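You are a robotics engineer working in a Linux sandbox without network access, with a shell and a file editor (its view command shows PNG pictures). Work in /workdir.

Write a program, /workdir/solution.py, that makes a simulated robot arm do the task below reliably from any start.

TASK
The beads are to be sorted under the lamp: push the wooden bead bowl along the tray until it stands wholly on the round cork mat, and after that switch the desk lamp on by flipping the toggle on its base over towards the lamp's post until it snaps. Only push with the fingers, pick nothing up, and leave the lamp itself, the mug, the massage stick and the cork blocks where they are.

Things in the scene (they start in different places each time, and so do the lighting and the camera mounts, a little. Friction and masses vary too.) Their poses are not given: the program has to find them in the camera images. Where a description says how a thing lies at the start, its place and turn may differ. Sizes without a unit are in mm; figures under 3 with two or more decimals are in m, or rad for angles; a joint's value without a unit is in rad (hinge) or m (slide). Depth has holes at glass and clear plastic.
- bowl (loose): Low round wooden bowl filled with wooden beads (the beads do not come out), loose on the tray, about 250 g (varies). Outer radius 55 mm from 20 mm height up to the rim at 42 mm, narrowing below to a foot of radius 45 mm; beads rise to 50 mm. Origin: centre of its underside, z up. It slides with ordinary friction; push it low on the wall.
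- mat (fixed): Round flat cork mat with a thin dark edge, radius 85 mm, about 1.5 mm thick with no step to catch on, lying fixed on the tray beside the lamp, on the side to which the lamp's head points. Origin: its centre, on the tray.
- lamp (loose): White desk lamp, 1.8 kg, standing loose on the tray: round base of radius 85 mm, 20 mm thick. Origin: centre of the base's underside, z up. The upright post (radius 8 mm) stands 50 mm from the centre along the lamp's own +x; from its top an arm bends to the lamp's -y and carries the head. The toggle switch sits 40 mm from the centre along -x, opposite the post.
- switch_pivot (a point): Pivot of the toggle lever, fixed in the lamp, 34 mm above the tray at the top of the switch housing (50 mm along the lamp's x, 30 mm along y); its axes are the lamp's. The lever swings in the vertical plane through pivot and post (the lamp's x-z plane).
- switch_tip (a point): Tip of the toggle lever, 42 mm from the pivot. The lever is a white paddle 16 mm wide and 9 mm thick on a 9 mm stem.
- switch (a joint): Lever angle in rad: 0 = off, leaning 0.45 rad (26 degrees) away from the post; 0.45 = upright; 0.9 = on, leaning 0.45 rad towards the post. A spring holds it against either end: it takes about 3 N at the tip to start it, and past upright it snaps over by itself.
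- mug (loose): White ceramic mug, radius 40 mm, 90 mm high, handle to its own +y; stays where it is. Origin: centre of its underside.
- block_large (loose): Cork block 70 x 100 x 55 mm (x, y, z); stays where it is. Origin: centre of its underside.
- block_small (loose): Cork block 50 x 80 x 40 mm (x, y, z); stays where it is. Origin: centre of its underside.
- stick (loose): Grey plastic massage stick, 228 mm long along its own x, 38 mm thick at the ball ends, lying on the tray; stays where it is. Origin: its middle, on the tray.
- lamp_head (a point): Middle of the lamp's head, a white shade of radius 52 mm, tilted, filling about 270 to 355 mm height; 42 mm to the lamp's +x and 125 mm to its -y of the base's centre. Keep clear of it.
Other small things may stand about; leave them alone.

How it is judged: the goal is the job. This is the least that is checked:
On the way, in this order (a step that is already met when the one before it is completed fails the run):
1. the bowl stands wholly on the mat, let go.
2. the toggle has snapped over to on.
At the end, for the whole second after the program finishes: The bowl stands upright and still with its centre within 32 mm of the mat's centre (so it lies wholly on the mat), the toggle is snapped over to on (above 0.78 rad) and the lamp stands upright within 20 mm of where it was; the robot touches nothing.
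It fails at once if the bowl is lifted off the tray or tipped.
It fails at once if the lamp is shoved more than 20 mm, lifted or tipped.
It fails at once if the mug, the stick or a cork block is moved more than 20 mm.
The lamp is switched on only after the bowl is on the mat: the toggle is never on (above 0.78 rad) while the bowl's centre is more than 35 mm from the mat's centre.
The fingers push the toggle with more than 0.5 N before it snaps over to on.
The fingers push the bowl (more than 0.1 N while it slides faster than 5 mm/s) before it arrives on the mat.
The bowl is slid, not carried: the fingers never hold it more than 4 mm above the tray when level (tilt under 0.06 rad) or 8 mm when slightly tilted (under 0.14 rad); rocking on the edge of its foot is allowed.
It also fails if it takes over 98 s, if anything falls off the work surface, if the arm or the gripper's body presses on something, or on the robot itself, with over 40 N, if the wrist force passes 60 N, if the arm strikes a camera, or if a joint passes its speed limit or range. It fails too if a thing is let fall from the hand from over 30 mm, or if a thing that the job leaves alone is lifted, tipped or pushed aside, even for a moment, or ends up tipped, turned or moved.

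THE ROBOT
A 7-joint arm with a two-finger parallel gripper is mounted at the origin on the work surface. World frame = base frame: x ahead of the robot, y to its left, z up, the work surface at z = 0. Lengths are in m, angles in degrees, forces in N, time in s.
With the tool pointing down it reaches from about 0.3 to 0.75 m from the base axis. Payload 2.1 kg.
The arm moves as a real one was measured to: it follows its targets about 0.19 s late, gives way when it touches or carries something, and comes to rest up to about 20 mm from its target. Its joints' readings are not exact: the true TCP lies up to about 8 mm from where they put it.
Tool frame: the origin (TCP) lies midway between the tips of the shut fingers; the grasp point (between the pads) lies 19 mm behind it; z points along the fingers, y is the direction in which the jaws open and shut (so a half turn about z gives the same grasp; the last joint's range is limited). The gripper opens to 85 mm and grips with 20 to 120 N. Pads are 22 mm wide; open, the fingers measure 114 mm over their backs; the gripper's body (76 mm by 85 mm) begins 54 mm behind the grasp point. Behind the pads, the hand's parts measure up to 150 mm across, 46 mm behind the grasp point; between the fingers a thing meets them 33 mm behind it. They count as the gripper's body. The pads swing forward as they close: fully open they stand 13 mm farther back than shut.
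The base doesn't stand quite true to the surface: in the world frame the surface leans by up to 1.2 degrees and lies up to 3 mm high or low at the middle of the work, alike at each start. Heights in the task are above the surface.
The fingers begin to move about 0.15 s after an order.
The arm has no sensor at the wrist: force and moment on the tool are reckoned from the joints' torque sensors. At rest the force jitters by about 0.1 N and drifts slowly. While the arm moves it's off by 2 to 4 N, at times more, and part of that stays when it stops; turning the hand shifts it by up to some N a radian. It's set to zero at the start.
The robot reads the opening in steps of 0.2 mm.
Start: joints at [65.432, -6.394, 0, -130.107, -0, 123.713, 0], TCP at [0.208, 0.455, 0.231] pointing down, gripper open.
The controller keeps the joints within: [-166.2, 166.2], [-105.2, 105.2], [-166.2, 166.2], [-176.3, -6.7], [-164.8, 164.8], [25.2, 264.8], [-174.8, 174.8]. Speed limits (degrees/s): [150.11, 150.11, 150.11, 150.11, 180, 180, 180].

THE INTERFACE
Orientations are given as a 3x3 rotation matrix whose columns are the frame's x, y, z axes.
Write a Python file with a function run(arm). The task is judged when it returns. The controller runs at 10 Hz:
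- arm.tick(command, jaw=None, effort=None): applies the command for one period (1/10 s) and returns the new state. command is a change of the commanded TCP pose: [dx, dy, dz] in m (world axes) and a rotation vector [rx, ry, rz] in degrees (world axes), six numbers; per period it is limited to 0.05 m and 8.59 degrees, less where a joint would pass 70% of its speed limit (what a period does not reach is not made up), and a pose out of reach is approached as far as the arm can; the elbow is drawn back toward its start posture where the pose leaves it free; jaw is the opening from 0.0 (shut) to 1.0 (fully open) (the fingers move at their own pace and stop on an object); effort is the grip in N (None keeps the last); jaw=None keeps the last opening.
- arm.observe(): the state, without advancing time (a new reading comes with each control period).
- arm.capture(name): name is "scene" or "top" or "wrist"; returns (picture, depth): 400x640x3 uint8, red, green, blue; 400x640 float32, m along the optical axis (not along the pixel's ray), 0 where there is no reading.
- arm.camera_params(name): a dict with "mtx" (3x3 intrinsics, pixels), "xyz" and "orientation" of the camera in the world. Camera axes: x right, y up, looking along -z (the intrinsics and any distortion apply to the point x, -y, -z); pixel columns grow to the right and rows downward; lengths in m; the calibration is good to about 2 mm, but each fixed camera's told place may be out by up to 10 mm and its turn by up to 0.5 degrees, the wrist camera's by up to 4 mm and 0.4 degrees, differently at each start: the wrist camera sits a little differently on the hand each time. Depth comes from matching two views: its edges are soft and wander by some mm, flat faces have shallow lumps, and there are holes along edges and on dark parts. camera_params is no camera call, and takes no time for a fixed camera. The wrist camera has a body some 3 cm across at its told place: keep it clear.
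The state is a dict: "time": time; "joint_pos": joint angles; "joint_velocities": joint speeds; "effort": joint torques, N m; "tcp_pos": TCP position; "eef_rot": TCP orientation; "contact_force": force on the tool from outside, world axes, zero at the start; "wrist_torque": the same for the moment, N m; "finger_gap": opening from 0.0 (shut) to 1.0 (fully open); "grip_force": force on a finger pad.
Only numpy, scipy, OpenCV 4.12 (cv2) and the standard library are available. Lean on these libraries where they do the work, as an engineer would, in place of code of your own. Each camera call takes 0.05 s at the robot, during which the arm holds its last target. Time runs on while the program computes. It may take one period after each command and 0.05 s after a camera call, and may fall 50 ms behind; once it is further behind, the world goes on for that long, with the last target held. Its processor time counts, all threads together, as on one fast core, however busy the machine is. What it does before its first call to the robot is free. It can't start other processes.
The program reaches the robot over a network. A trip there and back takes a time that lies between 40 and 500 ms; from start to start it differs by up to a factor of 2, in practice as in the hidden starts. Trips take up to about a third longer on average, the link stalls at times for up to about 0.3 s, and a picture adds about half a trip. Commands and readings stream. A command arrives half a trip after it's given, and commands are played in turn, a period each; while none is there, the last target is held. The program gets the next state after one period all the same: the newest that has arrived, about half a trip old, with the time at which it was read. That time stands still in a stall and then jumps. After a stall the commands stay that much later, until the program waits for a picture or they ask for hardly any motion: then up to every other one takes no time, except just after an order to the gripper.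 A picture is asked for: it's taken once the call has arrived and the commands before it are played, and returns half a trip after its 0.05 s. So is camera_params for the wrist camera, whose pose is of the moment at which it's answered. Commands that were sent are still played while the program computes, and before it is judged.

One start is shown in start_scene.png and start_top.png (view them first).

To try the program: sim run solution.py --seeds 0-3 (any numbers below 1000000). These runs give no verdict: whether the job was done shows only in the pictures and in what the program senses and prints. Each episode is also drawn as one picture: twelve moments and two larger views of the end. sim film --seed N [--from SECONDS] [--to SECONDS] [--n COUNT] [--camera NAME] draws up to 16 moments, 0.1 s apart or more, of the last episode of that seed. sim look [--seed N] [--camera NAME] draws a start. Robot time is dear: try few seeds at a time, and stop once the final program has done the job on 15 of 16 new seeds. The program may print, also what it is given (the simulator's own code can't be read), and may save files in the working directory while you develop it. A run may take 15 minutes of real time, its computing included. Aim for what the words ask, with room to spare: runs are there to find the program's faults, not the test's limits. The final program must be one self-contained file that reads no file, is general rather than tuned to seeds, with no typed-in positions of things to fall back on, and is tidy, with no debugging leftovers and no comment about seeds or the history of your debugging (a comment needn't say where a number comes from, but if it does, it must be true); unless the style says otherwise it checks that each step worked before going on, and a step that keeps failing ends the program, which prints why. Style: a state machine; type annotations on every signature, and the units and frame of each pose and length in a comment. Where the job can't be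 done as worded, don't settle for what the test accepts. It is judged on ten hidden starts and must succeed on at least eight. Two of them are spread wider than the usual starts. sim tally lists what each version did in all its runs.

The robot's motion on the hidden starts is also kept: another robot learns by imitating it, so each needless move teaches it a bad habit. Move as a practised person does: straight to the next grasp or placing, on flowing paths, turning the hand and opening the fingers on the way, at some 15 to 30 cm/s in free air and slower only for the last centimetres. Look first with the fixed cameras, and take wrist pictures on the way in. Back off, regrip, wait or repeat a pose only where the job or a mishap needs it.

View /workdir/start_scene.png

View /workdir/start_top.png

```bash
cd /workdir; ls -la; sim --help; python3 -V; nproc; python3 -c "import matplotlib"
```

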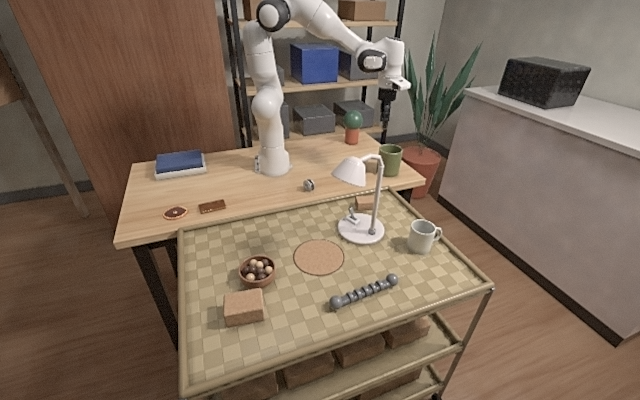

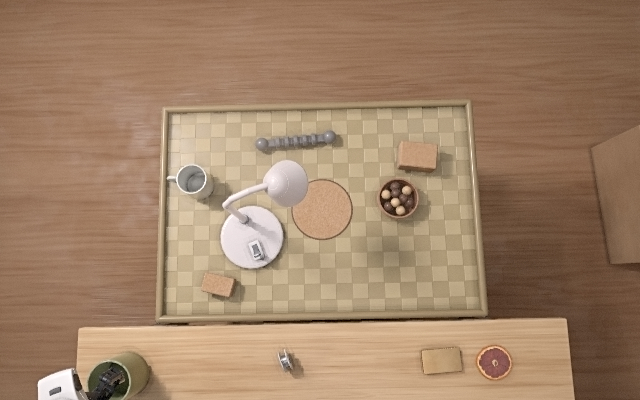

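```text
total 692
drwxr-xr-x  3 agent agent   4096 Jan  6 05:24 .
drwxr-xr-x 23 root  root    4096 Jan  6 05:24 ..
drwxr-xr-x  2 agent agent   4096 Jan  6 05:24 pics
-rw-r--r--  1 agent agent 374964 Jan  1  1970 start_scene.png
-rw-r--r--  1 agent agent 317492 Jan  1  1970 start_top.png
usage: sim [-h] {run,look,film,tally} ...

positional arguments:
  {run,look,film,tally}

options:
  -h, --help            show this help message and exit
Python 3.13.15
4
Traceback (most recent call last):
  File "<string>", line 1, in <module>
    import matplotlib
ModuleNotFoundError: No module named 'matplotlib'
```

```bash
cd /workdir; for c in run look film tally; do sim $c --help; done; for s in 1 2 3 4 5 6 7 8; do sim look --seed $s --camera top; done; ls pics
```

```text
usage: sim run [-h] [--seeds SEEDS] [--film] program

positional arguments:
  program

options:
  -h, --help     show this help message and exit
  --seeds SEEDS
  --film
usage: sim look [-h] [--seed SEED] [--camera CAMERA]

options:
  -h, --help       show this help message and exit
  --seed SEED
  --camera CAMERA
usage: sim film [-h] [--seed SEED] [--from START] [--to STOP] [--n N]
                [--camera CAMERA]

options:
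  -h, --help       show this help message and exit
  --seed SEED
  --from START
  --to STOP
  --n N
  --camera CAMERA
usage: sim tally [-h] [program]

positional arguments:
  program

options:
  -h, --help  show this help message and exit
picture: /workdir/pics/look_1.png
picture: /workdir/pics/look_2.png
picture: /workdir/pics/look_3.png
picture: /workdir/pics/look_4.png
picture: /workdir/pics/look_5.png
picture: /workdir/pics/look_6.png
picture: /workdir/pics/look_7.png
picture: /workdir/pics/look_8.png
look_1.png
look_2.png
look_3.png
look_4.png
look_5.png
look_6.png
look_7.png
look_8.png
```

```bash
cd /workdir; for s in 9 10 11 12; do sim look --seed $s --camera top; done; python3 -c "
import cv2,numpy as np
im=[cv2.imread(f'pics/look_{i}.png') for i in range(1,13)]
print(im[0].shape)
cv2.imwrite('m.png',np.vstack([np.hstack(im[i:i+3]) for i in (0,3,6,9)]))"
```

View /workdir/m.png

```text
picture: /workdir/pics/look_9.png
picture: /workdir/pics/look_10.png
picture: /workdir/pics/look_11.png
picture: /workdir/pics/look_12.png
(400, 640, 3)
```

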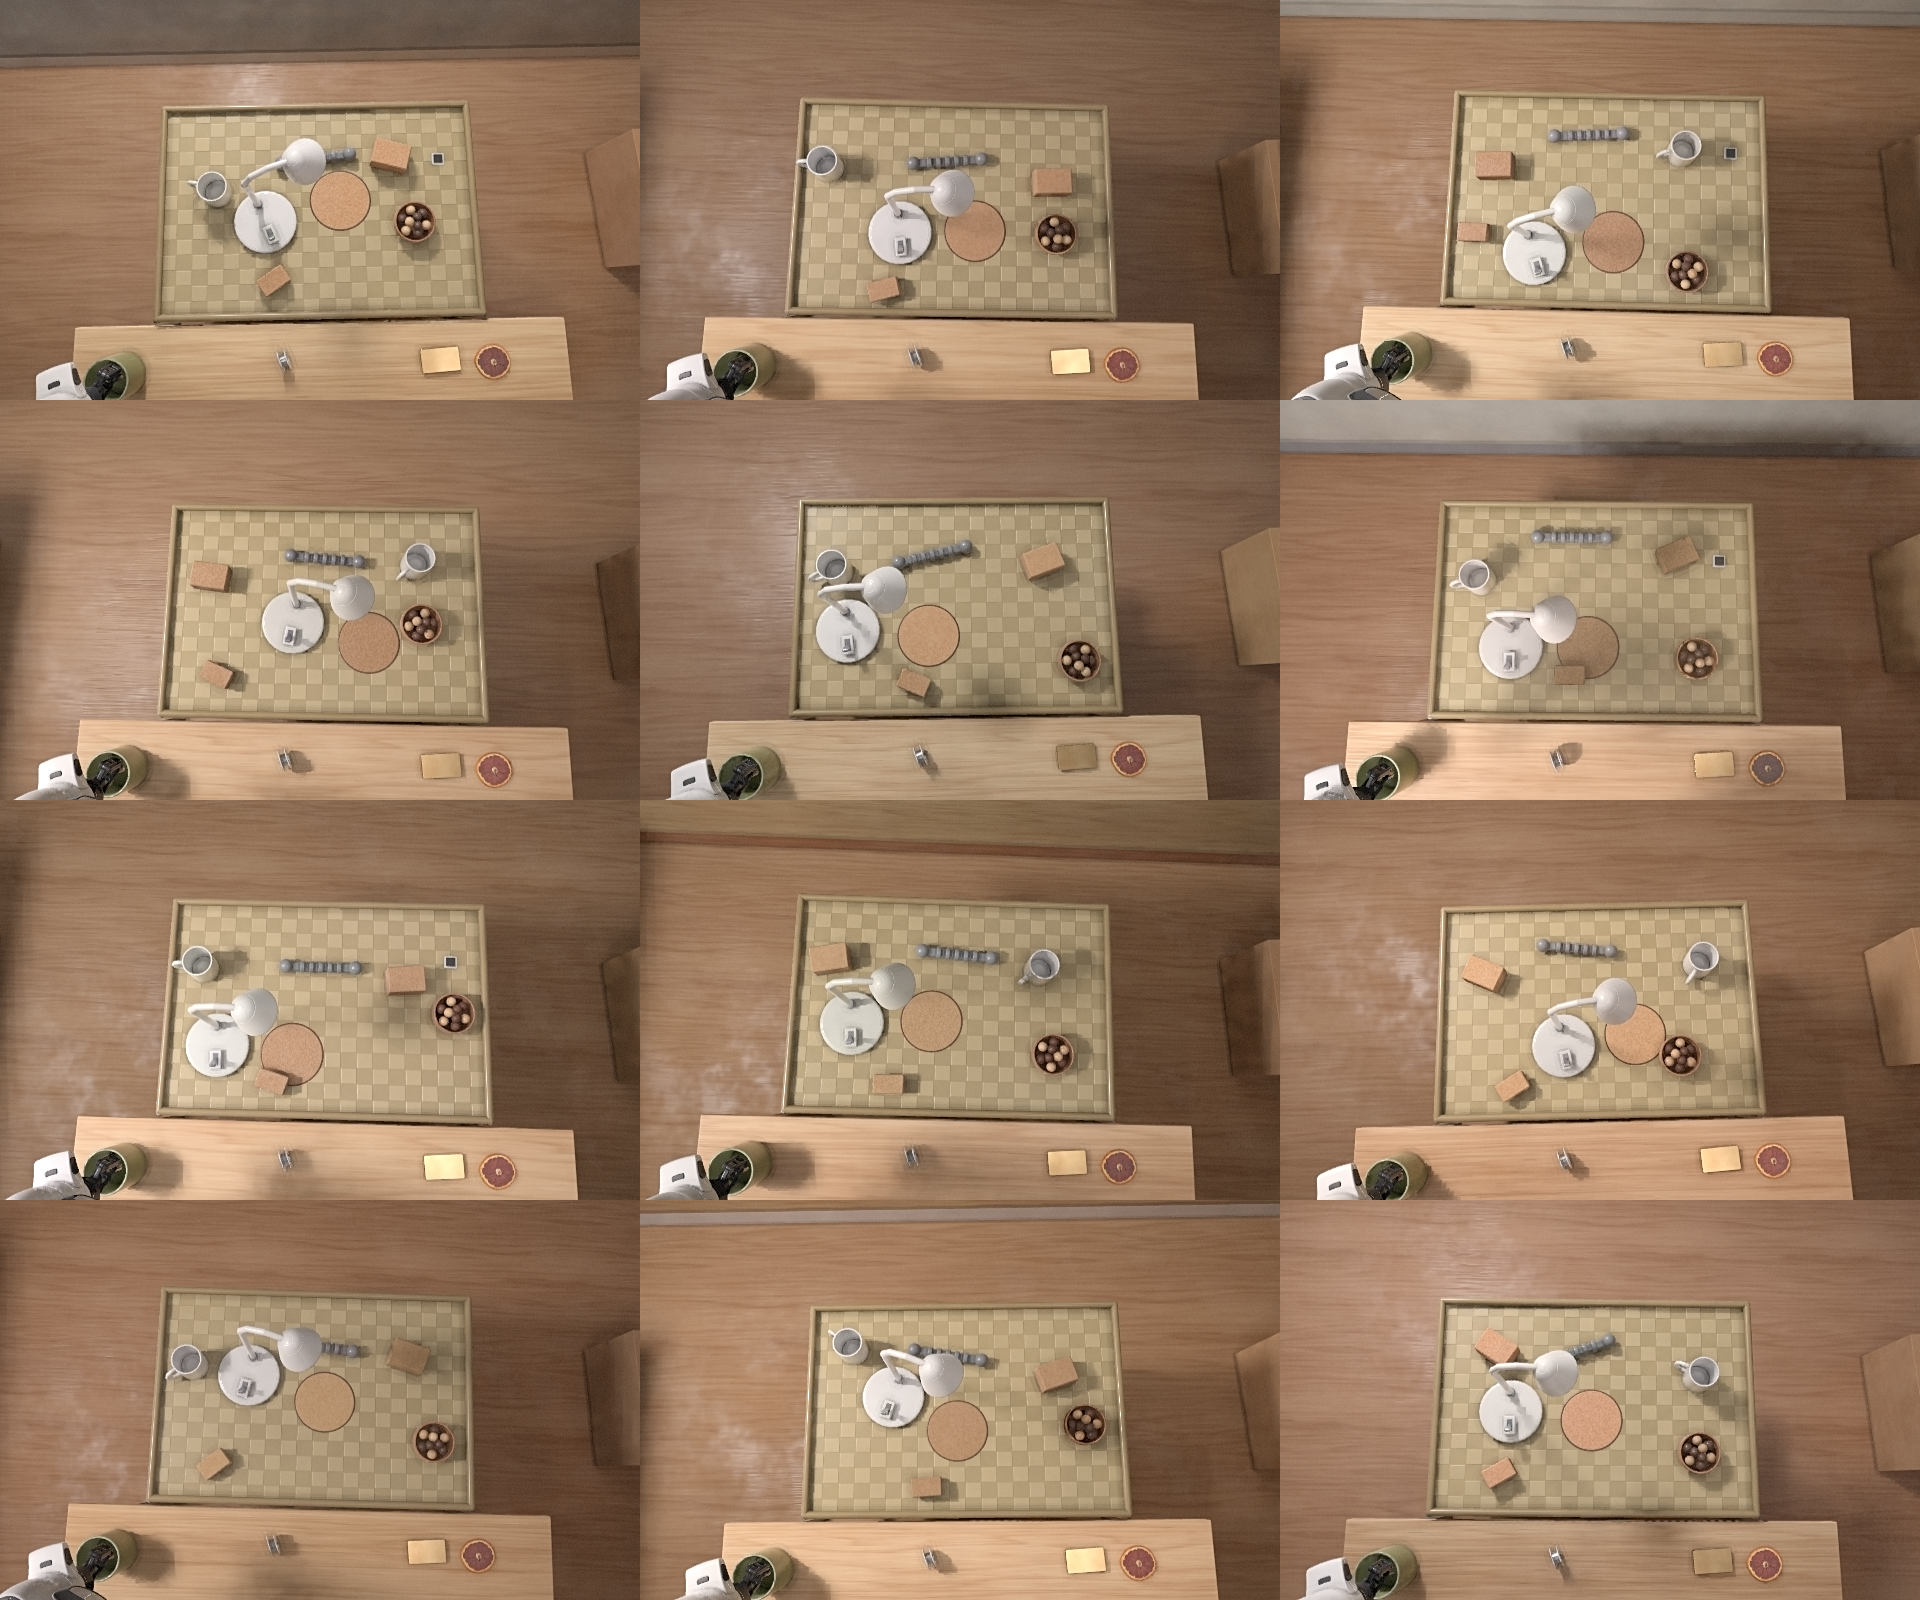

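```bash
cd /workdir; mkdir -p data; cat > grab.py <<'E'
import numpy as np, pickle, os, time
def run(arm):
    d={'s':arm.observe()}
    for n in ('top','scene','wrist'):
        d[n]=(*arm.capture(n),arm.camera_params(n)); print(n,arm.observe()['time'])
    k=len(os.listdir('data'))
    pickle.dump(d,open(f'data/g{time.time():.3f}.pkl','wb'))
    print(d['s']); print({n:d[n][2] for n in ('top','scene','wrist')})
E
sim run grab.py --seeds 1; for s in 4 5 6 7 9 10 11; do sim run grab.py --seeds $s | tail -3|cut -c1-200; done; ls data pics
```

```text
seed 1: ran (2.29 s)
  peaks (forces smoothed over 0.04 s; joint_speed as a share of its limit): {'wrist_N': 0.04, 'joint_speed': 0.0}
  printed:
    top 0.2
    scene 0.4833
    wrist 0.9167
    {'time': 0.0, 'joint_pos': array([ 6.54320867e+01, -6.12121420e+00,  3.12635709e-04, -1.30056514e+02,
            4.56949295e-04,  1.23718187e+02, -6.86607192e-04]), 'joint_velocities': array([-0.05211497,  0.02289633,  0.07070483,  0.06059015,  0.03221826,
            0.03882408,  0.02888375]), 'effort': array([ 4.79580811e-02, -2.73341809e+01,  1.83315479e-02,  2.32690544e+01,
            6.97431249e-01,  2.54110848e+00,  1.25760524e-02]), 'tcp_pos': array([0.20784857, 0.45466309, 0.22934125]), 'eef_rot': array([[ 4.15756748e-01,  9.09474478e-01, -1.58097650e-03],
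           [ 9.09467958e-01, -4.15759754e-01, -3.44376148e-03],
           [-3.78931958e-03, -6.08039847e-06, -9.99992820e-01]]), 'contact_force': array([0., 0., 0.]), 'wrist_torque': array([ 0.00310155, -0.00709621,  0.00209949]), 'grip_force': 0.0, 'finger_gap': 1.0004683840749415}
    {'top': {'mtx': array([[492.31892284,   0.        , 313.47024492],
           [  0.        , 492.31892284, 197.37488292],
           [  0.        ,   0.        ,   1.        ]]), 'xyz': array([0.41132203, 0.03163798, 1.34200521]), 'orientation': array([[-0.01971823,  0.98313848, -0.18179635],
           [-0.99980443, -0.01911404,  0.00507503],
           [ 0.0015146 ,  0.18186087,  0.98332311]])}, 'scene': {'mtx': array([[310.54338336,   0.        , 319.74671815],
           [  0.        , 310.54338336, 198.89076742],
           [  0.        ,   0.        ,   1.        ]]), 'xyz': array([ 1.30916584, -0.29947453,  0.71229594]), 'orientation': array([[ 0.42842089, -0.51398939,  0.74314901],
           [ 0.9035765 ,  0.24165467, -0.35376904],
           [ 0.0022481 ,  0.82305403,  0.56795864]])}, 'wrist': {'mtx': array([[380.26631267,   0.        , 318.76886753],
           [  0.        , 380.26631267, 206.54778352],
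           [  0.        ,   0.        ,   1.        ]]), 'xyz': array([0.16847532, 0.38690673, 0.37346945]), 'orientation': array([[-9.09606452e-01, -3.96286598e-01, -1.24791962e-01],
           [ 4.15470876e-01, -8.67438841e-01, -2.73740403e-01],
           [ 2.30257957e-04, -3.00843463e-01,  9.53673507e-01]])}}
1 run
           [ 4.15470807e-01, -8.67438944e-01, -2.73740180e-01],
           [ 2.30130918e-04, -3.00843263e-01,  9.53673570e-01]])}}
1 run
           [ 4.15470609e-01, -8.67439015e-01, -2.73740257e-01],
           [ 2.30238381e-04, -3.00843270e-01,  9.53673568e-01]])}}
1 run
           [ 4.15470526e-01, -8.67439077e-01, -2.73740187e-01],
           [ 2.30186200e-04, -3.00843204e-01,  9.53673589e-01]])}}
1 run
           [ 4.15470745e-01, -8.67438941e-01, -2.73740287e-01],
           [ 2.30224116e-04, -3.00843330e-01,  9.53673549e-01]])}}
1 run
           [ 4.15470643e-01, -8.67438985e-01, -2.73740302e-01],
           [ 2.30152376e-04, -3.00843362e-01,  9.53673539e-01]])}}
1 run
           [ 4.15470586e-01, -8.67439073e-01, -2.73740108e-01],
           [ 2.30262221e-04, -3.00843093e-01,  9.53673624e-01]])}}
1 run
           [ 4.15470428e-01, -8.67439078e-01, -2.73740332e-01],
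           [ 2.30246903e-04, -3.00843322e-01,  9.53673551e-01]])}}
1 run
data:
g1799213405.850.pkl
g1799213409.401.pkl
g1799213412.669.pkl
g1799213416.327.pkl
g1799213419.545.pkl
g1799213422.886.pkl
g1799213426.589.pkl
g1799213430.454.pkl

pics:
look_1.png
look_10.png
look_11.png
look_12.png
look_2.png
look_3.png
look_4.png
look_5.png
look_6.png
look_7.png
look_8.png
look_9.png
```

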